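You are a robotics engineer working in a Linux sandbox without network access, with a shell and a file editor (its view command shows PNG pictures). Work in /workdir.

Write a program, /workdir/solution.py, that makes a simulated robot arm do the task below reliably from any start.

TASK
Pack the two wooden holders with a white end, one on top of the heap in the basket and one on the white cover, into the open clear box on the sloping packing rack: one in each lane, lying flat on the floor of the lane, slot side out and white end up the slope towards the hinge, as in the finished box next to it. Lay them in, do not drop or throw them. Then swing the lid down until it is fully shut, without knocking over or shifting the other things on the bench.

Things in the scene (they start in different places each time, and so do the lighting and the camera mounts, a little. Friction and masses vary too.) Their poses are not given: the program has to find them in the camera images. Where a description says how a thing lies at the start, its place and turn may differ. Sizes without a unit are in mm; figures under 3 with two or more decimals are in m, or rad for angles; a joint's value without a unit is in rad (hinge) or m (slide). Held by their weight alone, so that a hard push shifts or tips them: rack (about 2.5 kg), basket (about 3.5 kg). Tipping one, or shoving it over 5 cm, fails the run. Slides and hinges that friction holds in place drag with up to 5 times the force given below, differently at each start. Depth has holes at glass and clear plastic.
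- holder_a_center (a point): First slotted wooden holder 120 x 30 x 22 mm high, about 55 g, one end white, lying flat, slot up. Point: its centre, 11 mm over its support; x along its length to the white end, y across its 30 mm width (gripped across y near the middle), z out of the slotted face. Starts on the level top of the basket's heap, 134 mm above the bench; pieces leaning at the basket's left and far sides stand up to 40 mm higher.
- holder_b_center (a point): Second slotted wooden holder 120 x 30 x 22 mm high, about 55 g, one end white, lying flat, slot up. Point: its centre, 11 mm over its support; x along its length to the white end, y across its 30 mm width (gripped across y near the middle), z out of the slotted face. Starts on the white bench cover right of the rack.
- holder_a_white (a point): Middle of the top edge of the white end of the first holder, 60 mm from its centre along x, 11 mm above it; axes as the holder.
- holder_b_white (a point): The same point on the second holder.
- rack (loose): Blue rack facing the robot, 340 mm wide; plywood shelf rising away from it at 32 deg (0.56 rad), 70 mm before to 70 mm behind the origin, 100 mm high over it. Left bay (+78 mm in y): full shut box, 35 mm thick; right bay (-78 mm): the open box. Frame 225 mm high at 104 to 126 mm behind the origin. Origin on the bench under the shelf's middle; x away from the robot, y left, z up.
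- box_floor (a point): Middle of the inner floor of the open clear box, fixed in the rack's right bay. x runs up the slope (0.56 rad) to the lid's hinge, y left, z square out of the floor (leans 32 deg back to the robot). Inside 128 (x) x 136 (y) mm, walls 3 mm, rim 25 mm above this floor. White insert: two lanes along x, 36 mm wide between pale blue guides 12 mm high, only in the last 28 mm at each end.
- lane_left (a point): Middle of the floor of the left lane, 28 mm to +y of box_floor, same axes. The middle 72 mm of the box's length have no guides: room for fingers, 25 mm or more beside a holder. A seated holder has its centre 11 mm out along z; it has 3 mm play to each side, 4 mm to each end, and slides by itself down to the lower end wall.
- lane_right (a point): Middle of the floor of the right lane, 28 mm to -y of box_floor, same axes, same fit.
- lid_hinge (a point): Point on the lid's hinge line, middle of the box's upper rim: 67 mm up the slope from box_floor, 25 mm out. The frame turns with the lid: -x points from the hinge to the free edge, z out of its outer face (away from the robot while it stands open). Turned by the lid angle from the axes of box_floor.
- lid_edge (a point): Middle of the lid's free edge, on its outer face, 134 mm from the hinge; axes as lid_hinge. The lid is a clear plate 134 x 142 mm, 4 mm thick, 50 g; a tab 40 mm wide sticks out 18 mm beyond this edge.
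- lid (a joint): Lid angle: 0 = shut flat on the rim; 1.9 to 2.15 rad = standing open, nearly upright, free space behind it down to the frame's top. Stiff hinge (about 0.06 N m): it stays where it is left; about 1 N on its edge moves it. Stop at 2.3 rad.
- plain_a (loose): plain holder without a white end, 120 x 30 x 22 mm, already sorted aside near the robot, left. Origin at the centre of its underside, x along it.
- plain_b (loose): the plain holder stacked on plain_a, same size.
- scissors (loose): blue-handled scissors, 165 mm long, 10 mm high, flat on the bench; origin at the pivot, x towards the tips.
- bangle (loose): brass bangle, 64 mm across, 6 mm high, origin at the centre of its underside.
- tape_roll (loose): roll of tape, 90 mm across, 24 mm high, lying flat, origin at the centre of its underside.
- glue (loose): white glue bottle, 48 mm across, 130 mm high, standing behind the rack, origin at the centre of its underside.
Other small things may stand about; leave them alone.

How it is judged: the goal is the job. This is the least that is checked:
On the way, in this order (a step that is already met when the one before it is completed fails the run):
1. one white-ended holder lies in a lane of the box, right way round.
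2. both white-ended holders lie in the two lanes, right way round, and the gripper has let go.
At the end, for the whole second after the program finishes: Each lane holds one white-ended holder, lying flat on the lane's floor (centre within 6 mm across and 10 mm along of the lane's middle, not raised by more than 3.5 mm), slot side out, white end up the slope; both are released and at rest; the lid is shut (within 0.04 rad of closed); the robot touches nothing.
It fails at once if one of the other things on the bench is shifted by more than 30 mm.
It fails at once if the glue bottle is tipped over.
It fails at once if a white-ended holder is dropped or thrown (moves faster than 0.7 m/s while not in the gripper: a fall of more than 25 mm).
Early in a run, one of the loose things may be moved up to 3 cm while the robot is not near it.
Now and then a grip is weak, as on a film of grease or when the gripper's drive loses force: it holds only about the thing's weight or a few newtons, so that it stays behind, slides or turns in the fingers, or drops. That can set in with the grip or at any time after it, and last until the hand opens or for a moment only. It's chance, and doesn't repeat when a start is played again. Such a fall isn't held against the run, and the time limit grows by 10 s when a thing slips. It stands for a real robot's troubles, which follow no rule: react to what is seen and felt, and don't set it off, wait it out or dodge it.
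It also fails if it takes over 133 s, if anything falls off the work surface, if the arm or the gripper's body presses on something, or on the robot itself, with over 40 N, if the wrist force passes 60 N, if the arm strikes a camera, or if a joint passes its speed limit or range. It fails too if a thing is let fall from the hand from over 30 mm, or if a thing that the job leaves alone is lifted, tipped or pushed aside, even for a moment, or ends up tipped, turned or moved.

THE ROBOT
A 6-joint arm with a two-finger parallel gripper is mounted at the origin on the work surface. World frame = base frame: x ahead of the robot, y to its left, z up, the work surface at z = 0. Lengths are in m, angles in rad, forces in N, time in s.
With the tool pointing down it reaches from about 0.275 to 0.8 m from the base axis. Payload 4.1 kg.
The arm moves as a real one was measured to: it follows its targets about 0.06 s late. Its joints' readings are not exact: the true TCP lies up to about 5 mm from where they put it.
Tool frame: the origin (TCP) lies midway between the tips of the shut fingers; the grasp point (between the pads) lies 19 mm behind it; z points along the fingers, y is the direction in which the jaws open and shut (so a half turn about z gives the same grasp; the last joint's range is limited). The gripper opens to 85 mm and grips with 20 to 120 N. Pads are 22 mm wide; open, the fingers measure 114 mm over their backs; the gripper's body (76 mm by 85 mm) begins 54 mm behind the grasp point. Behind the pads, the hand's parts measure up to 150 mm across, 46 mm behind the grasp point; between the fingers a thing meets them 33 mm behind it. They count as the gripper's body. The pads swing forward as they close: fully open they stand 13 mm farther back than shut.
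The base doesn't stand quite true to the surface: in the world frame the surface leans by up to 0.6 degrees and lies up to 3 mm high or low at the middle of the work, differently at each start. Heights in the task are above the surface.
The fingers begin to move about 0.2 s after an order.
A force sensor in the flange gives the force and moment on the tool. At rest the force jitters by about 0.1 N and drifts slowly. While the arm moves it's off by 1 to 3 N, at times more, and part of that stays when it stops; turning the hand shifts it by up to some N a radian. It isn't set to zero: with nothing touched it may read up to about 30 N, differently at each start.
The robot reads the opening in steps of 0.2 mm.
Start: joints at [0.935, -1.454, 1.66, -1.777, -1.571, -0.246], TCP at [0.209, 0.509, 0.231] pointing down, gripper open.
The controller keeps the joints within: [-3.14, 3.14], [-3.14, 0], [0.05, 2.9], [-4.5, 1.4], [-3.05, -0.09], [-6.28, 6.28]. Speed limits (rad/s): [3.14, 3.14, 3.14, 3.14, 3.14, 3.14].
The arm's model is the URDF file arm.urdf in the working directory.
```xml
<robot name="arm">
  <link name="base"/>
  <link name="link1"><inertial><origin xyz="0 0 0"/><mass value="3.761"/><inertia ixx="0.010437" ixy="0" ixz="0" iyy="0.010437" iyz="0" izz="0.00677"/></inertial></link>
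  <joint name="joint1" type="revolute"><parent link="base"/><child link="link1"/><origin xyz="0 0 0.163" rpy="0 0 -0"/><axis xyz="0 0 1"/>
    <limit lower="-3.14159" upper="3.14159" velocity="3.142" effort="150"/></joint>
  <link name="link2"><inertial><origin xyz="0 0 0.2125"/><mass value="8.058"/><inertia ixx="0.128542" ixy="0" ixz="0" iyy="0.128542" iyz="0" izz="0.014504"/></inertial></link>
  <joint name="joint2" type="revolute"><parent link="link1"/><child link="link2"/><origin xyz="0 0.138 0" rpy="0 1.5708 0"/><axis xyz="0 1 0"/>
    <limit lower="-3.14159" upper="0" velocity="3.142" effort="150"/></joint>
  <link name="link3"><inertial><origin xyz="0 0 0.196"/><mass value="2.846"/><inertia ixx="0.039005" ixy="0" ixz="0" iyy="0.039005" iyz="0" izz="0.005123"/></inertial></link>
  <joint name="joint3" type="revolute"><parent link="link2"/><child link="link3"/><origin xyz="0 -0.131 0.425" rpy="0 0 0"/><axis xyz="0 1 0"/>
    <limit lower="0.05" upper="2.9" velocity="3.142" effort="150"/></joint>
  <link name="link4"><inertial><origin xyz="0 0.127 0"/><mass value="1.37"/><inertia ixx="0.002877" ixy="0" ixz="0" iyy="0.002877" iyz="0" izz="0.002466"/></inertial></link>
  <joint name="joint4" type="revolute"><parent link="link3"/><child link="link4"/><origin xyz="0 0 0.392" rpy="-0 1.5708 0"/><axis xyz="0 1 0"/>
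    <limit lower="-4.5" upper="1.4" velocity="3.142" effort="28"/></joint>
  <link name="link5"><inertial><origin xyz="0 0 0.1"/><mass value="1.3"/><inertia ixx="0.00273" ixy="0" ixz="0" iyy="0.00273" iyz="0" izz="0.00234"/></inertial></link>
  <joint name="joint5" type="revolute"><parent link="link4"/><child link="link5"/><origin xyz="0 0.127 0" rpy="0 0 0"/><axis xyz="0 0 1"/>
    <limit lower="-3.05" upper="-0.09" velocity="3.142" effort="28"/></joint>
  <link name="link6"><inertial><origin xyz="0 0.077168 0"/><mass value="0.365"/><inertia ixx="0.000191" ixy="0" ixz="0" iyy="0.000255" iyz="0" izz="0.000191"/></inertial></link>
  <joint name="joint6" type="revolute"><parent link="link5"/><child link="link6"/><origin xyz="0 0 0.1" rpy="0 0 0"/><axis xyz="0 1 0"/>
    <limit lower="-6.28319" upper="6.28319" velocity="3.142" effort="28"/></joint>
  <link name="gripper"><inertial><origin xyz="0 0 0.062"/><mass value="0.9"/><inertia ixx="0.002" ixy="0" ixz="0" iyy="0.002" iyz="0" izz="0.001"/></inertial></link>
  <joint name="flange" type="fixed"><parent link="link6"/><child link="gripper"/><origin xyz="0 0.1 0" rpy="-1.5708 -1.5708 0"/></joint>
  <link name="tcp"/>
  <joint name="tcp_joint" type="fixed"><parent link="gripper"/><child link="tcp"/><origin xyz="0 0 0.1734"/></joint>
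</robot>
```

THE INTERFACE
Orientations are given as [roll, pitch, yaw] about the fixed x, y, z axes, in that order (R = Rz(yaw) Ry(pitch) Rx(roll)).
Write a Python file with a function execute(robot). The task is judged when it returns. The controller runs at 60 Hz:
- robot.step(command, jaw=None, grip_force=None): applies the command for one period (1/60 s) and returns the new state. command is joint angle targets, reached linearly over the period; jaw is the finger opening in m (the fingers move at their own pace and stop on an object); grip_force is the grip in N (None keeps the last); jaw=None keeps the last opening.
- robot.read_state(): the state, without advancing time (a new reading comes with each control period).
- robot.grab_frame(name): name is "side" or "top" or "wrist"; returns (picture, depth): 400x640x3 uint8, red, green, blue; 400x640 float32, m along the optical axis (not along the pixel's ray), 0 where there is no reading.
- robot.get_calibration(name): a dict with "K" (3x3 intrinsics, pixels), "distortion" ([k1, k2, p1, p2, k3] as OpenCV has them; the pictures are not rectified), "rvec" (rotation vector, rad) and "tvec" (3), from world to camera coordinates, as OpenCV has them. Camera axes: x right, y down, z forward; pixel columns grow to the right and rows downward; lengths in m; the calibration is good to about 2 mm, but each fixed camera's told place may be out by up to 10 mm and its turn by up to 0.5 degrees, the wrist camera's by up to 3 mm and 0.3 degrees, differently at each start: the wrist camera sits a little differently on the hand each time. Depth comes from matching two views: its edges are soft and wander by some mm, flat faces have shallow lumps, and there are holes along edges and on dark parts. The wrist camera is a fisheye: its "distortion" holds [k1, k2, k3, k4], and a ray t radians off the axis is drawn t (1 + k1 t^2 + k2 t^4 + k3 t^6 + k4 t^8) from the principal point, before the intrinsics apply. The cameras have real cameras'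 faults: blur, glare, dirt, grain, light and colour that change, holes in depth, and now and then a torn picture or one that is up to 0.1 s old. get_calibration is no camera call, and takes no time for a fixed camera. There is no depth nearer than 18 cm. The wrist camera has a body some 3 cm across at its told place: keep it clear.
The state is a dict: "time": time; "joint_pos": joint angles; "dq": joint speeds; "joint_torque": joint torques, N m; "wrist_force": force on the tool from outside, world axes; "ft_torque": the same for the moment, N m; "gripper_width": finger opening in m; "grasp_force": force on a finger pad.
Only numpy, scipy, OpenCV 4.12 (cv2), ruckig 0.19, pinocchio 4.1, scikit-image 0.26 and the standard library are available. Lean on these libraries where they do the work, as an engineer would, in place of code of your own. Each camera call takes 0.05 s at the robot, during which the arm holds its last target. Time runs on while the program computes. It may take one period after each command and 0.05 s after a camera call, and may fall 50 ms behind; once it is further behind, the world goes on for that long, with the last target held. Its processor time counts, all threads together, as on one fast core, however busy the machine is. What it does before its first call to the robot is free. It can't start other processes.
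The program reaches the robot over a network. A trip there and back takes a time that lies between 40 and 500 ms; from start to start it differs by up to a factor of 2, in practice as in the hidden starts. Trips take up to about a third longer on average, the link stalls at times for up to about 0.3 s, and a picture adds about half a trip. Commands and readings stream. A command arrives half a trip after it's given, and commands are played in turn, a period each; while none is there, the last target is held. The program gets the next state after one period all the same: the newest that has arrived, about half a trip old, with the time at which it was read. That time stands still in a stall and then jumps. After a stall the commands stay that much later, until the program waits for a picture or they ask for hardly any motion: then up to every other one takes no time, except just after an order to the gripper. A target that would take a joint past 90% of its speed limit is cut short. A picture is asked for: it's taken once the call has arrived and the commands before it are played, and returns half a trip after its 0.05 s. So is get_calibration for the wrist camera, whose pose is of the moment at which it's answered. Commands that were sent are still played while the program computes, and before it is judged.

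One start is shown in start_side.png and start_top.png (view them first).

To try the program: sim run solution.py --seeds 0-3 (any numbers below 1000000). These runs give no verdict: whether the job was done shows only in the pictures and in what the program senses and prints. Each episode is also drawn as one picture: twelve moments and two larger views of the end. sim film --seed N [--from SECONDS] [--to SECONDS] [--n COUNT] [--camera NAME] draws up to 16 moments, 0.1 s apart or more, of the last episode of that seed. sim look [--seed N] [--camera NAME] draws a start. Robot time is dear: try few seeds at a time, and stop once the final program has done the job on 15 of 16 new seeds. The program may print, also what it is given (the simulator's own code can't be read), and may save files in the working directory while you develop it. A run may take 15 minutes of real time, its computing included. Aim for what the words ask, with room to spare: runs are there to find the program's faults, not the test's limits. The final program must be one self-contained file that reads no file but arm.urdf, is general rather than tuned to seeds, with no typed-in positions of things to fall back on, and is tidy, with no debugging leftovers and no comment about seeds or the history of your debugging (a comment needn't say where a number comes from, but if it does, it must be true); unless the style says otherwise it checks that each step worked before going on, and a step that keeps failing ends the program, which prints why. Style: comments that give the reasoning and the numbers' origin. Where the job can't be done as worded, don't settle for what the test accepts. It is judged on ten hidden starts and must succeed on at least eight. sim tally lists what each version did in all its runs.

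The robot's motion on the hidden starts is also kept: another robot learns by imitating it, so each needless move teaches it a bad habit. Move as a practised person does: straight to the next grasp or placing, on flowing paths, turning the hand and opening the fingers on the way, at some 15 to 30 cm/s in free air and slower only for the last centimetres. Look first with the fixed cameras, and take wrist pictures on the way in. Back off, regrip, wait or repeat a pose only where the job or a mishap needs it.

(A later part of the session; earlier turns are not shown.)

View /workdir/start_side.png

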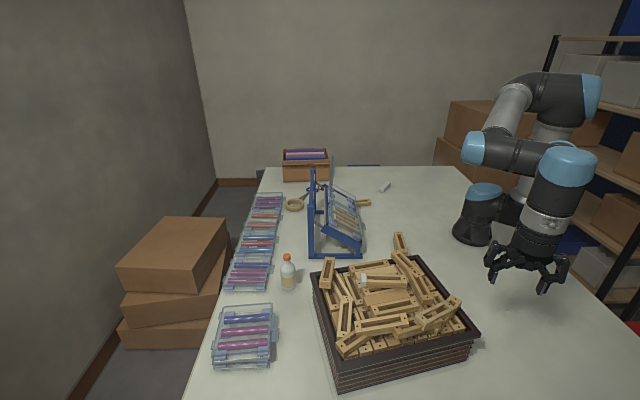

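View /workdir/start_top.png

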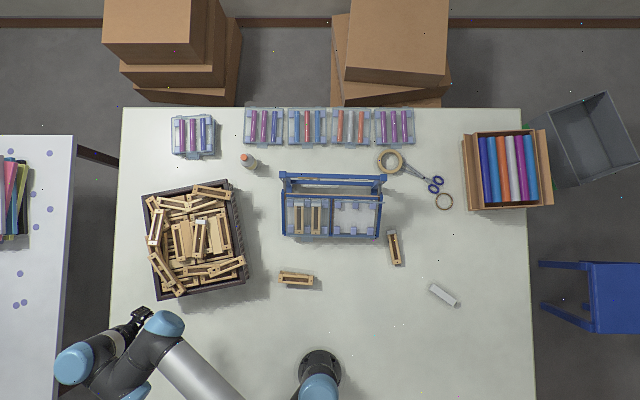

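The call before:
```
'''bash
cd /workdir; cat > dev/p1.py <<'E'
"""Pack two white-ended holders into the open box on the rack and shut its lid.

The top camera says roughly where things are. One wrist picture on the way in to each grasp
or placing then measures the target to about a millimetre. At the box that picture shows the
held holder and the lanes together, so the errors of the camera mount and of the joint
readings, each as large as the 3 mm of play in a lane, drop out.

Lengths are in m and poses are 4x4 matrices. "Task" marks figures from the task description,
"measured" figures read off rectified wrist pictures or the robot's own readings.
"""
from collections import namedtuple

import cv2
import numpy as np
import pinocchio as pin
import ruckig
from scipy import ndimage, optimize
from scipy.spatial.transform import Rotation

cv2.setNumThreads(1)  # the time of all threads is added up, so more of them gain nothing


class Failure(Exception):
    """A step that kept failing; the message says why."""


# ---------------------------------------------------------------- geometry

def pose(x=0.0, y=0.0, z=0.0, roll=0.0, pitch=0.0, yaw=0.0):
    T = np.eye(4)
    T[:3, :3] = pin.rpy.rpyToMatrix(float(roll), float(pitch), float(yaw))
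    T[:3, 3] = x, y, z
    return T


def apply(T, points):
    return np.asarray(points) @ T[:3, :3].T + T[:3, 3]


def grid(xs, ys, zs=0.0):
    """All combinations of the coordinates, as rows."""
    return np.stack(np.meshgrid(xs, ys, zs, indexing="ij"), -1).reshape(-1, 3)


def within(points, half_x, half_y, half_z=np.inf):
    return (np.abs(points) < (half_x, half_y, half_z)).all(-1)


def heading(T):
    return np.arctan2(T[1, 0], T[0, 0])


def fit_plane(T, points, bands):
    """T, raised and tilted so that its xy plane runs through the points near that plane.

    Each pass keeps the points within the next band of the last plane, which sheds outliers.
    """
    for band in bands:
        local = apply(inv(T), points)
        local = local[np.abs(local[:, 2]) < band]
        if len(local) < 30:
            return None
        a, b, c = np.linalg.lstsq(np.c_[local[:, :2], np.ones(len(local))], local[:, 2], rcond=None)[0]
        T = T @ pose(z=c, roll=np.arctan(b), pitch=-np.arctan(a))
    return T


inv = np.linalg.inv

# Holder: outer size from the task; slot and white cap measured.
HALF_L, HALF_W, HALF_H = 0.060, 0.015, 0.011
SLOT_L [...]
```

View /workdir/pics/a.png

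```text
0 (array([0.576, 0.033, 0.002]), np.float64(-0.161)) [(array([ 0.476, -0.331,  0.008]), -0.42), (array([0.479, 0.439, 0.151]), -0.21), (array([0.296, 0.476, 0.112]), 2.09), (array([0.316, 0.429, 0.107]), -1.47), (array([0.301, 0.456, 0.101]), 2.2), (array([0.624, 0.386, 0.146]), -1.78), (array([0.601, 0.454, 0.119]), 0.21), (array([0.354, 0.101, 0.03 ]), -1.05), (array([ 0.469, -0.351, -0.006]), -0.42), (array([0.581, 0.581, 0.128]), 0.63), (array([ 0.624, -0.601,  0.119]), 0.21), (array([0.631, 0.411, 0.15 ]), 1.26), (array([0.649, 0.386, 0.121]), -1.68), (array([ 0.321,  0.111, -0.005]), -1.36), (array([0.614, 0.549, 0.116]), 1.36), (array([0.646, 0.366, 0.122]), 1.26), (array([0.454, 0.529, 0.119]), 1.68), (array([ 0.621, -0.629,  0.118]), -3.04), (array([0.574, 0.386, 0.103]), -1.36), (array([ 0.721, -0.621,  0.118]), -2.93), (array([0.411, 0.329, 0.109]), -1.36), (array([0.321, 0.501, 0.131]), -2.41), (array([ 0.329,  0.091, -0.006]), 1.99), (array([0.554, 0.384, 0.115]), -1.36), (array([0.354, 0.301, 0.106]), 3.14), (array([0.569, 0.599, 0.123]), 0.42), (array([0.559, 0.364, 0.115]), -1.26), (array([0.399, 0.294, 0.123]), -1.15), (array([0.524, 0.581, 0.146]), 0.52), (array([0.599, 0.366, 0.108]), -1.68), (array([ 0.771, -0.426,  0.004]), -2.2)] [1.06, 0.96, 0.34, 0.26, 0.25, 0.21, 0.21, 0.2, 0.19, 0.16, 0.15, 0.15, 0.13, 0.13, 0.12, 0.12, 0.12, 0.11, 0.09, 0.09, 0.09, 0.08, 0.08, 0.07, 0.06, 0.05, 0.05, 0.05, 0.05, 0.05, 0.03] [0.071 0.144 0.347]
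1 (array([ 0.547, -0.005,  0.002]), np.float64(0.132)) [(array([ 0.489, -0.344,  0.008]), 0.1), (array([0.446, 0.381, 0.145]), 0.1), (array([0.579, 0.361, 0.144]), -1.88), (array([0.339, 0.334, 0.124]), -1.36), (array([0.311, 0.341, 0.182]), -1.47), (array([0.604, 0.359, 0.109]), 1.26), (array([0.271, 0.539, 0.114]), 1.88), (array([0.284, 0.434, 0.105]), -1.36), (array([0.289, 0.559, 0.11 ]), 3.04), (array([0.514, 0.361, 0.111]), -1.47), (array([0.589, 0.539, 0.105]), 1.36), (array([0.556, 0.561, 0.13 ]), 0.52), (array([0.551, 0.586, 0.118]), 0.52), (array([0.594, 0.566, 0.104]), 1.78), (array([0.424, 0.526, 0.115]), 1.68), (array([0.339, 0.386, 0.128]), -2.41), (array([ 0.291, -0.281, -0.006]), -1.05), (array([ 0.774, -0.574,  0.112]), 3.04), (array([0.306, 0.306, 0.104]), -2.93), (array([0.466, 0.531, 0.129]), 1.57), (array([0.274, 0.464, 0.109]), 1.88), (array([ 0.256, -0.239, -0.003]), 2.3), (array([0.309, 0.496, 0.126]), 2.83), (array([0.361, 0.339, 0.115]), -1.36), (array([0.504, 0.449, 0.116]), -1.47), (array([0.599, 0.429, 0.142]), -1.15), (array([0.376, 0.356, 0.104]), -1.36), (array([0.311, 0.556, 0.121]), 2.41), (array([0.309, 0.421, 0.107]), -1.78), (array([ 0.779, -0.601,  0.114]), 0.0), (array([0.534, 0.329, 0.102]), -2.83), (array([0.559, 0.366, 0.124]), -1.88), (array([0.379, 0.119, 0.03 ]), -1.88), (array([ 0.601, -0.606,  0.115]), 3.14), (array([0.361, 0.166, 0.001]), 1.47), (array([0.406, 0.539, 0.127]), 1.05), (array([ 0.726, -0.334,  0.001]), -2.62), (array([ 0.576, -0.516,  0.101]), -2.51), (array([ 0.459, -0.349,  0.005]), -2.83), (array([ 0.599, -0.509,  0.113]), -2.93), (array([0.544, 0.351, 0.109]), -2.2), (array([ 0.749, -0.299, -0.012]), -1.36), (array([0.364, 0.309, 0.118]), -2.93)] [0.73, 0.67, 0.59, 0.41, 0.38, 0.33, 0.33, 0.3, 0.29, 0.28, 0.21, 0.21, 0.21, 0.21, 0.2, 0.17, 0.16, 0.15, 0.14, 0.14, 0.14, 0.13, 0.12, 0.12, 0.11, 0.11, 0.1, 0.1, 0.1, 0.1, 0.09, 0.09, 0.09, 0.08, 0.08, 0.08, 0.07, 0.05, 0.05, 0.04, 0.04, 0.04, 0.03] [0.037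 0.088 0.396]
2 (array([ 0.615, -0.014, -0.008]), np.float64(-0.141)) [(array([0.544, 0.304, 0.135]), -0.1), (array([ 0.469, -0.306, -0.005]), -0.31), (array([ 0.776, -0.591,  0.115]), 0.0), (array([0.671, 0.264, 0.138]), 0.94), (array([0.531, 0.209, 0.096]), -0.21), (array([0.629, 0.179, 0.034]), -1.88), (array([0.664, 0.431, 0.119]), 0.21), (array([0.371, 0.234, 0.093]), 2.83), (array([0.586, 0.231, 0.113]), -1.57), (array([0.609, 0.184, 0.002]), -1.36), (array([0.391, 0.394, 0.091]), 2.72), (array([0.664, 0.334, 0.096]), -0.52), (array([0.671, 0.206, 0.092]), -2.09), (array([0.641, 0.199, 0.131]), -0.21), (array([ 0.289, -0.294, -0.01 ]), -0.94), (array([ 0.601, -0.626,  0.116]), 3.14), (array([0.336, 0.044, 0.021]), -1.57), (array([0.396, 0.434, 0.118]), -2.93), (array([0.364, 0.499, 0.053]), 1.57), (array([0.681, 0.226, 0.092]), -1.88), (array([ 0.774, -0.619,  0.114]), 0.0), (array([0.656, 0.181, 0.005]), -1.99), (array([ 0.711, -0.284, -0.005]), -1.47), (array([0.404, 0.486, 0.094]), 2.93), (array([0.366, 0.391, 0.088]), 1.78), (array([ 0.649, -0.496,  0.087]), -1.57), (array([0.451, 0.221, 0.097]), -1.57), (array([0.659, 0.459, 0.102]), 0.21), (array([0.341, 0.099, 0.025]), 1.36), (array([ 0.771, -0.299, -0.003]), -1.57), (array([0.449, 0.474, 0.116]), 2.62), (array([ 0.739, -0.256, -0.01 ]), -0.31), (array([0.384, 0.479, 0.092]), 0.63), (array([ 0.699, -0.494,  0.074]), -1.68), (array([0.334, 0.021, 0.011]), -1.57), (array([ 0.754, -0.311, -0.004]), -2.2), (array([0.356, 0.254, 0.092]), -1.88), (array([0.396, 0.456, 0.109]), 2.72)] [1.18, 1.08, 0.23, 0.21, 0.18, 0.18, 0.18, 0.17, 0.15, 0.15, 0.14, 0.14, 0.14, 0.13, 0.12, 0.11, 0.1, 0.1, 0.1, 0.1, 0.09, 0.09, 0.08, 0.08, 0.08, 0.07, 0.07, 0.07, 0.07, 0.06, 0.06, 0.05, 0.04, 0.04, 0.04, 0.04, 0.04, 0.04] [0.051 0.108 0.395]
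3 (array([ 0.591, -0.024, -0.002]), np.float64(-0.132)) [(array([ 0.436, -0.366,  0.002]), -0.42), (array([0.541, 0.359, 0.141]), -0.31), (array([0.684, 0.286, 0.107]), 1.05), (array([ 0.429, -0.389, -0.009]), -0.42), (array([ 0.621, -0.609,  0.121]), 0.21), (array([ 0.319,  0.091, -0.011]), 1.99), (array([ 0.616, -0.634,  0.121]), 3.14), (array([0.681, 0.336, 0.146]), 0.94), (array([0.406, 0.549, 0.095]), 2.83), (array([0.384, 0.324, 0.092]), -3.04), (array([ 0.299, -0.306, -0.013]), -1.05), (array([0.376, 0.461, 0.094]), 1.88), (array([ 0.784, -0.626,  0.126]), 0.0), (array([0.346, 0.086, 0.016]), -1.36), (array([0.676, 0.504, 0.121]), 0.31), (array([0.381, 0.531, 0.093]), -2.09), (array([0.629, 0.271, 0.1  ]), -0.21), (array([0.401, 0.496, 0.118]), -2.72), (array([ 0.659, -0.631,  0.122]), -2.93), (array([0.384, 0.286, 0.087]), -2.83), (array([0.666, 0.529, 0.108]), 0.21), (array([0.399, 0.454, 0.094]), 2.62), (array([0.444, 0.289, 0.104]), -1.57), (array([ 0.721, -0.626,  0.119]), -2.93), (array([0.611, 0.291, 0.101]), -1.68), (array([0.391, 0.401, 0.092]), 2.83), (array([0.701, 0.461, 0.099]), 1.26), (array([0.649, 0.259, 0.136]), -1.78), (array([ 0.616, -0.529,  0.1  ]), -2.83)] [1.03, 1.02, 0.22, 0.18, 0.17, 0.16, 0.15, 0.14, 0.14, 0.13, 0.13, 0.13, 0.11, 0.1, 0.09, 0.09, 0.09, 0.09, 0.08, 0.07, 0.07, 0.07, 0.06, 0.06, 0.06, 0.05, 0.05, 0.04, 0.03] [0.049 0.077 0.381]
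4 (array([ 0.619, -0.027,  0.012]), np.float64(-0.131)) [(array([0.461, 0.329, 0.154]), -0.63), (array([ 0.504, -0.334,  0.013]), 0.31), (array([0.376, 0.511, 0.119]), 2.72), (array([0.439, 0.231, 0.113]), 3.04), (array([0.359, 0.461, 0.141]), -3.04), (array([0.459, 0.226, 0.11 ]), 3.04), (array([0.629, 0.426, 0.137]), 0.21), (array([0.326, 0.406, 0.111]), -1.68), (array([0.649, 0.389, 0.116]), 1.05), (array([0.384, 0.171, 0.036]), 1.78), (array([0.619, 0.231, 0.116]), 1.15), (array([0.309, 0.266, 0.113]), 2.83), (array([ 0.629, -0.596,  0.131]), 0.21), (array([0.324, 0.454, 0.102]), 1.88), (array([0.336, 0.354, 0.12 ]), -2.09), (array([0.304, 0.294, 0.121]), -2.09), (array([0.594, 0.201, 0.111]), 0.63), (array([0.571, 0.204, 0.146]), -0.31), (array([0.346, 0.504, 0.115]), 0.63), (array([0.346, 0.504, 0.115]), -2.51), (array([ 0.509, -0.356,  0.001]), 0.31), (array([0.289, 0.264, 0.092]), -1.99), (array([ 0.304, -0.291, -0.003]), -0.94), (array([0.526, 0.474, 0.168]), 0.21), (array([ 0.724, -0.296,  0.007]), -1.99), (array([0.321, 0.384, 0.113]), 2.2), (array([0.611, 0.336, 0.128]), -0.63), (array([0.621, 0.284, 0.162]), 1.05), (array([0.664, 0.419, 0.123]), 1.57), (array([0.664, 0.419, 0.123]), -1.57), (array([ 0.734, -0.276,  0.013]), -2.2), (array([ 0.631, -0.619,  0.13 ]), 3.14), (array([ 0.769, -0.246,  0.017]), 2.3), (array([ 0.784, -0.589,  0.128]), 3.14)] [1.19, 1.12, 0.44, 0.41, 0.35, 0.34, 0.28, 0.26, 0.25, 0.23, 0.21, 0.2, 0.19, 0.18, 0.16, 0.14, 0.14, 0.13, 0.12, 0.12, 0.12, 0.1, 0.09, 0.09, 0.08, 0.08, 0.07, 0.07, 0.06, 0.06, 0.06, 0.05, 0.04, 0.03] [0.032 0.085 0.404]
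5 (array([ 0.597,  0.072, -0.   ]), np.float64(-0.078)) [(array([0.389, 0.436, 0.148]), -0.31), (array([ 0.436, -0.276,  0.008]), 0.52), (array([0.296, 0.584, 0.109]), 2.83), (array([0.281, 0.441, 0.102]), -1.88), (array([0.269, 0.564, 0.119]), 1.78), (array([0.579, 0.499, 0.103]), 1.26), (array([0.459, 0.521, 0.12 ]), 1.36), (array([0.371, 0.316, 0.103]), -0.21), (array([0.254, 0.444, 0.102]), 1.26), (array([0.309, 0.314, 0.131]), -2.83), (array([0.406, 0.314, 0.106]), 3.14), (array([0.541, 0.566, 0.109]), 0.31), (array([0.299, 0.546, 0.139]), 3.14), (array([0.294, 0.399, 0.125]), -1.15), (array([0.416, 0.524, 0.121]), 1.68), (array([0.561, 0.326, 0.105]), -1.99), (array([ 0.619, -0.599,  0.114]), 0.1), (array([0.534, 0.321, 0.14 ]), -2.09), (array([ 0.746, -0.616,  0.114]), -2.93), (array([0.356, 0.026, 0.027]), -1.88), (array([0.551, 0.539, 0.126]), 0.31), (array([0.304, 0.416, 0.124]), -1.88), (array([0.349, 0.346, 0.113]), 2.83), (array([0.524, 0.301, 0.141]), -1.88), (array([ 0.601, -0.621,  0.111]), 3.14), (array([ 0.779, -0.616,  0.114]), 0.0), (array([0.579, 0.519, 0.114]), 1.26), (array([0.556, 0.376, 0.147]), 1.05), (array([0.279, 0.461, 0.102]), -2.83), (array([0.496, 0.331, 0.102]), -1.68), (array([ 0.334,  0.046, -0.008]), -1.78), (array([0.306, 0.376, 0.203]), 2.51), (array([ 0.439, -0.299, -0.004]), 0.52), (array([0.276, 0.589, 0.104]), 0.31), (array([0.284, 0.521, 0.124]), 2.83), (array([ 0.771, -0.289, -0.005]), -1.47), (array([0.344, 0.321, 0.102]), 3.14), (array([0.499, 0.296, 0.04 ]), -0.63), (array([0.549, 0.441, 0.104]), -0.52), (array([0.589, 0.544, 0.116]), 1.57)] [0.85, 0.8, 0.32, 0.3, 0.21, 0.21, 0.2, 0.19, 0.19, 0.18, 0.18, 0.17, 0.17, 0.14, 0.14, 0.14, 0.13, 0.13, 0.12, 0.12, 0.12, 0.11, 0.1, 0.09, 0.09, 0.09, 0.09, 0.08, 0.08, 0.08, 0.06, 0.06, 0.06, 0.05, 0.05, 0.05, 0.05, 0.04, 0.04, 0.04] [0.032 0.094 0.392]
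6 (array([ 0.631, -0.063,  0.   ]), np.float64(-0.054)) [(array([0.499, 0.371, 0.143]), 0.42), (array([ 0.369, -0.289,  0.009]), 0.52), (array([0.334, 0.344, 0.098]), -1.57), (array([0.609, 0.566, 0.105]), 0.42), (array([0.404, 0.326, 0.112]), -1.47), (array([0.316, 0.489, 0.085]), 2.09), (array([0.329, 0.539, 0.101]), 1.88), (array([ 0.784, -0.594,  0.123]), 3.14), (array([0.619, 0.539, 0.118]), 0.42), (array([0.559, 0.326, 0.109]), 1.68), (array([ 0.616, -0.634,  0.122]), -3.04), (array([0.346, 0.301, 0.101]), 2.93), (array([0.356, 0.336, 0.099]), -1.36), (array([0.616, 0.316, 0.137]), -2.09), (array([0.649, 0.324, 0.103]), 1.05), (array([ 0.751, -0.624,  0.12 ]), -2.93), (array([0.386, 0.481, 0.112]), 1.57), (array([0.489, 0.509, 0.102]), 1.88), (array([0.449, 0.509, 0.103]), 1.88), (array([ 0.716, -0.626,  0.12 ]), 0.0), (array([ 0.769, -0.329,  0.004]), 0.63), (array([ 0.589, -0.519,  0.109]), 1.15), (array([ 0.774, -0.291, -0.002]), 1.57), (array([0.614, 0.296, 0.136]), -1.68), (array([0.361, 0.074, 0.024]), -1.36), (array([ 0.674, -0.526,  0.106]), -1.47), (array([ 0.729, -0.334,  0.   ]), 3.04), (array([ 0.611, -0.526,  0.112]), -2.83), (array([ 0.744, -0.269,  0.005]), 0.31), (array([0.334, 0.324, 0.099]), -1.26), (array([0.641, 0.304, 0.107]), -1.68)] [1.24, 1.11, 0.67, 0.4, 0.27, 0.27, 0.26, 0.25, 0.24, 0.21, 0.2, 0.19, 0.18, 0.17, 0.12, 0.11, 0.11, 0.11, 0.11, 0.1, 0.08, 0.07, 0.07, 0.07, 0.07, 0.05, 0.05, 0.05, 0.04, 0.04, 0.04] [0.042 0.095 0.39 ]
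7 (array([ 0.549, -0.022, -0.   ]), np.float64(0.071)) [(array([ 0.449, -0.371,  0.006]), 0.0), (array([0.491, 0.326, 0.141]), -0.31), (array([0.349, 0.436, 0.085]), 1.99), (array([0.654, 0.456, 0.128]), 0.31), (array([0.364, 0.249, 0.1  ]), 2.83), (array([ 0.619, -0.631,  0.126]), 3.14), (array([0.481, 0.234, 0.075]), -0.21), (array([0.349, 0.279, 0.097]), -1.78), (array([0.664, 0.489, 0.109]), 0.31), (array([ 0.721, -0.626,  0.12 ]), -2.93), (array([0.374, 0.451, 0.129]), 1.88), (array([0.359, 0.026, 0.027]), -1.36), (array([0.621, 0.439, 0.136]), 1.57), (array([0.679, 0.416, 0.1  ]), 1.26), (array([0.356, 0.084, 0.03 ]), 1.47), (array([0.351, 0.416, 0.095]), 1.88), (array([ 0.741, -0.626,  0.122]), -2.93), (array([ 0.774, -0.519,  0.108]), 0.1), (array([0.634, 0.226, 0.137]), -0.1), (array([0.644, 0.484, 0.114]), 0.31), (array([0.399, 0.426, 0.105]), -2.83), (array([ 0.769, -0.304, -0.002]), -1.47), (array([ 0.709, -0.294,  0.008]), -1.26), (array([0.364, 0.001, 0.024]), -1.26), (array([0.331, 0.289, 0.069]), 1.57), (array([ 0.764, -0.281, -0.009]), -1.05), (array([0.686, 0.351, 0.097]), -0.1), (array([ 0.746, -0.316,  0.007]), 0.21), (array([0.586, 0.439, 0.131]), 1.36), (array([ 0.604, -0.529,  0.103]), -2.62), (array([0.691, 0.451, 0.105]), 1.68), (array([0.364, 0.486, 0.101]), 1.57)] [1.26, 1.14, 0.2, 0.18, 0.15, 0.15, 0.15, 0.14, 0.13, 0.13, 0.13, 0.11, 0.1, 0.1, 0.1, 0.09, 0.09, 0.09, 0.08, 0.08, 0.08, 0.07, 0.07, 0.06, 0.06, 0.05, 0.05, 0.05, 0.05, 0.05, 0.04, 0.04] [0.074 0.094 0.39 ]
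8 (array([ 0.547, -0.052,  0.002]), np.float64(-0.027)) [(array([ 0.414, -0.304,  0.004]), -0.31), (array([0.476, 0.301, 0.143]), 0.42), (array([0.336, 0.461, 0.104]), 3.04), (array([0.356, 0.334, 0.12 ]), 3.14), (array([0.301, 0.439, 0.099]), 1.36), (array([0.629, 0.239, 0.113]), -1.88), (array([0.594, 0.444, 0.125]), 0.42), (array([0.624, 0.421, 0.116]), 1.26), (array([0.346, 0.391, 0.108]), -2.62), (array([0.346, 0.361, 0.103]), 2.83), (array([0.311, 0.234, 0.1  ]), -1.57), (array([ 0.406, -0.324, -0.008]), -0.21), (array([ 0.616, -0.631,  0.118]), -3.04), (array([0.499, 0.204, 0.102]), -2.93), (array([0.619, 0.279, 0.149]), 1.05), (array([0.601, 0.346, 0.11 ]), -0.42), (array([0.554, 0.224, 0.103]), -0.94), (array([0.324, 0.206, 0.1  ]), 3.14), (array([ 0.779, -0.511,  0.11 ]), 0.21), (array([0.459, 0.414, 0.113]), 1.57), (array([0.341, 0.046, 0.028]), -1.36), (array([0.624, 0.401, 0.109]), 1.36), (array([0.529, 0.371, 0.117]), -1.47), (array([0.344, 0.109, 0.03 ]), 1.36), (array([0.334, 0.314, 0.102]), 2.09), (array([0.619, 0.221, 0.117]), -2.09), (array([0.534, 0.226, 0.116]), -1.47), (array([0.311, 0.284, 0.099]), 1.57), (array([0.409, 0.219, 0.104]), -1.26), (array([ 0.674, -0.626,  0.118]), 0.0)] [1.17, 1.14, 0.45, 0.34, 0.33, 0.29, 0.27, 0.25, 0.23, 0.2, 0.18, 0.17, 0.16, 0.16, 0.16, 0.16, 0.16, 0.15, 0.12, 0.11, 0.11, 0.1, 0.1, 0.09, 0.09, 0.09, 0.07, 0.06, 0.06, 0.03] [0.034 0.08  0.39 ]
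9 (array([ 0.59 ,  0.053, -0.004]), np.float64(-0.106)) [(array([ 0.481, -0.414,  0.007]), -0.42), (array([0.554, 0.419, 0.138]), -0.31), (array([ 0.594, -0.614,  0.056]), 1.57), (array([0.376, 0.504, 0.082]), 1.88), (array([0.411, 0.586, 0.097]), 2.83), (array([0.699, 0.454, 0.088]), 1.47), (array([0.619, 0.521, 0.123]), 1.26), (array([0.474, 0.346, 0.097]), -1.36), (array([ 0.629, -0.599,  0.118]), 0.21), (array([0.694, 0.331, 0.103]), -1.88), (array([0.644, 0.506, 0.096]), 0.21), (array([0.374, 0.051, 0.022]), -1.68), (array([ 0.471, -0.434, -0.007]), -0.42), (array([0.419, 0.511, 0.096]), -2.72), (array([0.684, 0.369, 0.139]), 1.05), (array([ 0.306, -0.291, -0.007]), -0.94), (array([0.354, 0.386, 0.026]), 1.57), (array([0.654, 0.321, 0.122]), 0.1), (array([0.396, 0.531, 0.121]), -2.83), (array([ 0.751, -0.301,  0.001]), -1.88), (array([0.376, 0.336, 0.098]), 2.72), (array([0.681, 0.546, 0.111]), 1.15), (array([ 0.586, -0.534,  0.085]), -2.09), (array([0.424, 0.304, 0.051]), -1.78), (array([ 0.616, -0.621,  0.116]), 3.14), (array([0.684, 0.306, 0.105]), -1.78), (array([0.649, 0.289, 0.004]), -0.84), (array([0.371, 0.529, 0.061]), 3.14), (array([0.631, 0.331, 0.096]), -1.36), (array([0.386, 0.569, 0.091]), 2.2), (array([ 0.351,  0.066, -0.007]), -1.88), (array([0.384, 0.594, 0.092]), 1.88), (array([ 0.724, -0.259, -0.01 ]), -2.83), (array([0.406, 0.556, 0.106]), 2.83), (array([0.679, 0.446, 0.099]), -0.52), (array([0.394, 0.326, 0.097]), 3.04), (array([ 0.491, -0.394, -0.003]), -0.42), (array([0.524, 0.541, 0.114]), 0.73)] [1.16, 0.82, 0.45, 0.37, 0.36, 0.25, 0.22, 0.22, 0.2, 0.19, 0.17, 0.15, 0.12, 0.11, 0.11, 0.1, 0.1, 0.09, 0.09, 0.08, 0.08, 0.08, 0.08, 0.07, 0.07, 0.07, 0.07, 0.06, 0.06, 0.06, 0.06, 0.06, 0.05, 0.05, 0.05, 0.04, 0.04, 0.03] [0.037 0.09  0.388]
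10 (array([0.578, 0.034, 0.002]), np.float64(-0.039)) [(array([ 0.411, -0.381,  0.004]), -0.31), (array([0.476, 0.381, 0.15 ]), 0.42), (array([0.606, 0.489, 0.106]), 1.36), (array([0.329, 0.521, 0.115]), -3.04), (array([0.616, 0.311, 0.128]), -1.78), (array([0.524, 0.524, 0.14 ]), 0.52), (array([0.511, 0.466, 0.118]), -1.36), (array([0.296, 0.424, 0.109]), -1.57), (array([0.319, 0.444, 0.11 ]), -2.51), (array([0.569, 0.539, 0.119]), -3.04), (array([0.331, 0.394, 0.116]), 3.14), (array([ 0.774, -0.589,  0.117]), 3.14), (array([0.329, 0.281, 0.106]), -1.47), (array([0.606, 0.434, 0.104]), 1.68), (array([0.441, 0.479, 0.116]), 1.88), (array([ 0.619, -0.626,  0.116]), -3.04), (array([ 0.401, -0.401, -0.007]), -0.31), (array([0.571, 0.514, 0.132]), 0.52), (array([ 0.781, -0.616,  0.113]), 0.0), (array([0.299, 0.274, 0.104]), -1.78), (array([0.399, 0.096, 0.03 ]), -1.88), (array([0.319, 0.264, 0.107]), 3.14), (array([0.316, 0.411, 0.113]), -1.68), (array([0.611, 0.286, 0.119]), 1.15), (array([0.276, 0.446, 0.107]), 2.09), (array([ 0.611, -0.521,  0.102]), -2.83), (array([0.356, 0.244, 0.045]), -1.57)] [1.22, 1.2, 0.45, 0.4, 0.36, 0.35, 0.32, 0.3, 0.29, 0.24, 0.24, 0.23, 0.21, 0.16, 0.15, 0.15, 0.14, 0.13, 0.12, 0.11, 0.1, 0.07, 0.06, 0.05, 0.05, 0.04, 0.03] [0.035 0.095 0.383]
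11 (array([ 0.626,  0.042, -0.003]), np.float64(-0.121)) [(array([ 0.414, -0.394,  0.003]), 0.0), (array([0.514, 0.384, 0.138]), 0.0), (array([0.649, 0.294, 0.102]), -1.88), (array([0.614, 0.534, 0.102]), 0.42), (array([0.359, 0.304, 0.094]), -1.47), (array([0.349, 0.539, 0.096]), 2.83), (array([0.596, 0.449, 0.093]), -2.09), (array([0.656, 0.464, 0.102]), 1.26), (array([0.321, 0.469, 0.078]), 1.99), (array([0.341, 0.516, 0.1  ]), 1.78), (array([ 0.784, -0.584,  0.117]), 3.14), (array([0.334, 0.286, 0.089]), 2.62), (array([0.381, 0.121, 0.02 ]), -1.99), (array([0.599, 0.309, 0.111]), -1.78), (array([0.626, 0.509, 0.118]), 0.42), (array([0.579, 0.309, 0.102]), -1.68), (array([0.654, 0.369, 0.137]), -1.26), (array([0.616, 0.276, 0.136]), -1.78), (array([0.379, 0.521, 0.119]), 0.84), (array([0.394, 0.171, 0.023]), 1.47), (array([0.351, 0.459, 0.094]), -3.04), (array([ 0.609, -0.621,  0.117]), -3.04), (array([0.576, 0.286, 0.098]), -1.05), (array([ 0.781, -0.611,  0.118]), 0.0), (array([ 0.399, -0.416, -0.001]), 3.14), (array([0.604, 0.366, 0.11 ]), 0.1), (array([ 0.731, -0.309,  0.003]), -2.3), (array([ 0.704, -0.264, -0.005]), -2.83), (array([ 0.779, -0.506,  0.108]), 0.21), (array([0.351, 0.276, 0.095]), 3.04), (array([0.576, 0.504, 0.136]), 1.57), (array([ 0.749, -0.611,  0.121]), -2.93), (array([0.636, 0.326, 0.146]), 1.05), (array([ 0.389, -0.394,  0.004]), -2.93), (array([0.469, 0.499, 0.112]), 0.84)] [1.1, 0.97, 0.49, 0.45, 0.4, 0.34, 0.34, 0.32, 0.28, 0.27, 0.25, 0.24, 0.24, 0.22, 0.21, 0.19, 0.19, 0.16, 0.15, 0.15, 0.13, 0.12, 0.12, 0.12, 0.11, 0.1, 0.1, 0.09, 0.08, 0.08, 0.07, 0.07, 0.06, 0.06, 0.04] [0.054 0.097 0.404]
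12 (array([ 0.574, -0.047,  0.001]), np.float64(-0.155)) [(array([ 0.521, -0.356,  0.008]), 0.31), (array([0.339, 0.569, 0.141]), 0.31), (array([ 0.771, -0.589,  0.124]), 3.14), (array([0.266, 0.436, 0.096]), -1.57), (array([0.294, 0.361, 0.129]), -1.36), (array([ 0.609, -0.599,  0.124]), 0.21), (array([0.269, 0.539, 0.121]), -2.62), (array([ 0.689, -0.621,  0.124]), 0.0), (array([ 0.289, -0.299, -0.001]), -0.94), (array([0.261, 0.576, 0.099]), 1.88), (array([0.326, 0.339, 0.113]), -3.04), (array([0.359, 0.356, 0.1  ]), -1.36), (array([0.331, 0.089, 0.03 ]), -1.47), (array([ 0.301,  0.096, -0.004]), 1.88), (array([0.551, 0.364, 0.139]), -1.99), (array([0.339, 0.454, 0.101]), -1.05), (array([0.264, 0.461, 0.098]), -2.2), (array([ 0.764, -0.306,  0.007]), -1.68), (array([ 0.531, -0.376, -0.003]), 0.42), (array([0.481, 0.529, 0.115]), 1.78), (array([0.304, 0.589, 0.111]), 2.51), (array([0.531, 0.409, 0.119]), 1.68), (array([ 0.661, -0.624,  0.125]), 0.0), (array([0.486, 0.499, 0.109]), -1.57), (array([0.416, 0.544, 0.109]), 1.88), (array([0.579, 0.371, 0.109]), -1.26), (array([0.551, 0.439, 0.118]), 0.0), (array([0.551, 0.439, 0.118]), 3.14), (array([0.404, 0.341, 0.1  ]), -0.1), (array([0.569, 0.409, 0.148]), 1.15)] [0.71, 0.22, 0.18, 0.17, 0.16, 0.15, 0.14, 0.12, 0.11, 0.11, 0.1, 0.09, 0.09, 0.08, 0.07, 0.07, 0.07, 0.07, 0.06, 0.06, 0.06, 0.06, 0.05, 0.05, 0.05, 0.05, 0.04, 0.04, 0.03, 0.03] [0.037 0.093 0.332]
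13 (array([0.576, 0.012, 0.001]), np.float64(0.073)) [(array([ 0.429, -0.304,  0.008]), -0.73), (array([0.506, 0.389, 0.148]), 0.31), (array([0.324, 0.469, 0.093]), 2.2), (array([0.501, 0.416, 0.137]), 0.1), (array([0.344, 0.544, 0.106]), 3.14), (array([0.599, 0.586, 0.118]), 0.52), (array([0.614, 0.566, 0.128]), 0.63), (array([ 0.629, -0.596,  0.12 ]), 0.21), (array([0.416, 0.306, 0.119]), -1.26), (array([0.646, 0.544, 0.114]), 1.57), (array([0.366, 0.311, 0.1  ]), -1.47), (array([ 0.401, -0.316, -0.004]), 2.41), (array([0.346, 0.519, 0.114]), 1.57), (array([0.524, 0.314, 0.103]), 0.1), (array([0.659, 0.394, 0.15 ]), 1.26), (array([0.439, 0.314, 0.112]), -1.36), (array([0.549, 0.319, 0.106]), 0.1), (array([0.466, 0.301, 0.102]), 0.21), (array([0.334, 0.449, 0.101]), 2.09), (array([0.649, 0.334, 0.142]), -1.78), (array([ 0.341,  0.086, -0.007]), 1.88), (array([0.679, 0.364, 0.116]), -1.57), (array([0.331, 0.501, 0.115]), 2.3), (array([0.354, 0.469, 0.111]), -2.72), (array([0.424, 0.276, 0.016]), -1.47), (array([0.524, 0.529, 0.134]), 1.57), (array([0.404, 0.289, 0.087]), -2.83), (array([0.326, 0.521, 0.105]), 1.88), (array([0.629, 0.351, 0.124]), -1.78), (array([ 0.626, -0.621,  0.117]), 3.14), (array([ 0.751, -0.291,  0.003]), -2.2), (array([0.636, 0.471, 0.106]), -0.31), (array([0.444, 0.294, 0.119]), -2.93), (array([0.646, 0.421, 0.128]), 1.15)] [0.95, 0.59, 0.3, 0.25, 0.25, 0.21, 0.2, 0.16, 0.16, 0.14, 0.14, 0.14, 0.14, 0.13, 0.13, 0.13, 0.12, 0.11, 0.11, 0.11, 0.1, 0.1, 0.09, 0.09, 0.09, 0.08, 0.08, 0.07, 0.07, 0.07, 0.07, 0.06, 0.06, 0.05] [0.068 0.092 0.388]
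14 (array([ 0.57 , -0.027, -0.   ]), np.float64(-0.037)) [(array([ 0.381, -0.411,  0.009]), -0.73), (array([0.519, 0.379, 0.141]), -0.42), (array([ 0.781, -0.581,  0.125]), 3.14), (array([0.401, 0.569, 0.099]), 2.72), (array([0.636, 0.524, 0.111]), 0.0), (array([0.656, 0.286, 0.097]), -2.09), (array([0.344, 0.341, 0.098]), -1.88), (array([0.359, 0.486, 0.095]), 1.78), (array([0.354, 0.316, 0.097]), 2.83), (array([0.511, 0.289, 0.084]), -0.21), (array([0.659, 0.499, 0.122]), 0.21), (array([0.659, 0.524, 0.105]), 2.93), (array([0.659, 0.524, 0.105]), -0.21), (array([ 0.619, -0.619,  0.123]), -3.04), (array([0.434, 0.316, 0.098]), -1.57), (array([0.394, 0.534, 0.112]), 2.83), (array([0.516, 0.496, 0.106]), 1.26), (array([0.641, 0.371, 0.114]), 0.0), (array([ 0.294, -0.289, -0.006]), -0.94), (array([ 0.366, -0.426, -0.003]), -0.73), (array([ 0.296,  0.084, -0.01 ]), 1.78), (array([ 0.269, -0.261, -0.007]), 2.3), (array([0.654, 0.334, 0.144]), 0.94), (array([0.674, 0.351, 0.139]), -1.47), (array([0.326, 0.061, 0.03 ]), -1.57), (array([ 0.299,  0.061, -0.008]), -1.57), (array([0.354, 0.506, 0.09 ]), -2.93), (array([ 0.784, -0.609,  0.126]), 0.0), (array([0.381, 0.551, 0.098]), 1.68), (array([0.334, 0.401, 0.069]), 2.93), (array([ 0.579, -0.529,  0.092]), -2.2), (array([0.431, 0.291, 0.053]), -2.93)] [1.08, 1.01, 0.25, 0.24, 0.22, 0.21, 0.18, 0.18, 0.18, 0.17, 0.16, 0.16, 0.16, 0.14, 0.14, 0.14, 0.12, 0.11, 0.11, 0.11, 0.11, 0.1, 0.09, 0.08, 0.08, 0.07, 0.07, 0.07, 0.06, 0.06, 0.05, 0.03] [0.036 0.092 0.41 ]
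15 (array([ 0.56 , -0.024, -0.008]), np.float64(0.069)) [(array([0.541, 0.391, 0.139]), -0.1), (array([ 0.526, -0.321, -0.007]), 0.31), (array([0.399, 0.569, 0.103]), 2.93), (array([0.696, 0.336, 0.099]), -1.88), (array([0.649, 0.566, 0.108]), 0.31), (array([0.669, 0.541, 0.125]), 0.42), (array([0.399, 0.114, 0.022]), -1.47), (array([ 0.784, -0.589,  0.107]), 3.14), (array([0.699, 0.504, 0.098]), 1.26), (array([0.536, 0.371, 0.124]), 0.0), (array([0.604, 0.329, 0.113]), -1.57), (array([0.451, 0.331, 0.103]), -1.57), (array([ 0.376,  0.121, -0.008]), -1.36), (array([0.369, 0.574, 0.092]), 1.88), (array([ 0.616, -0.629,  0.105]), -3.04), (array([0.534, 0.519, 0.106]), 1.57), (array([ 0.371,  0.144, -0.004]), 1.88), (array([0.369, 0.486, 0.098]), 1.88), (array([0.656, 0.309, 0.138]), -2.09), (array([0.686, 0.319, 0.114]), 1.05), (array([0.391, 0.314, 0.097]), 2.93), (array([0.621, 0.314, 0.096]), -1.57), (array([0.379, 0.551, 0.1  ]), 1.78), (array([ 0.749, -0.229, -0.015]), 2.3), (array([0.371, 0.319, 0.089]), 2.83), (array([ 0.784, -0.616,  0.111]), 0.0), (array([ 0.526, -0.344, -0.016]), 0.31), (array([0.379, 0.531, 0.116]), 2.2), (array([ 0.779, -0.511,  0.088]), 0.0), (array([0.581, 0.561, 0.145]), 2.93)] [0.86, 0.79, 0.45, 0.37, 0.26, 0.24, 0.23, 0.23, 0.21, 0.2, 0.17, 0.15, 0.15, 0.14, 0.13, 0.13, 0.12, 0.12, 0.12, 0.1, 0.09, 0.09, 0.08, 0.07, 0.06, 0.05, 0.05, 0.05, 0.04, 0.03] [0.05  0.09  0.401]
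```

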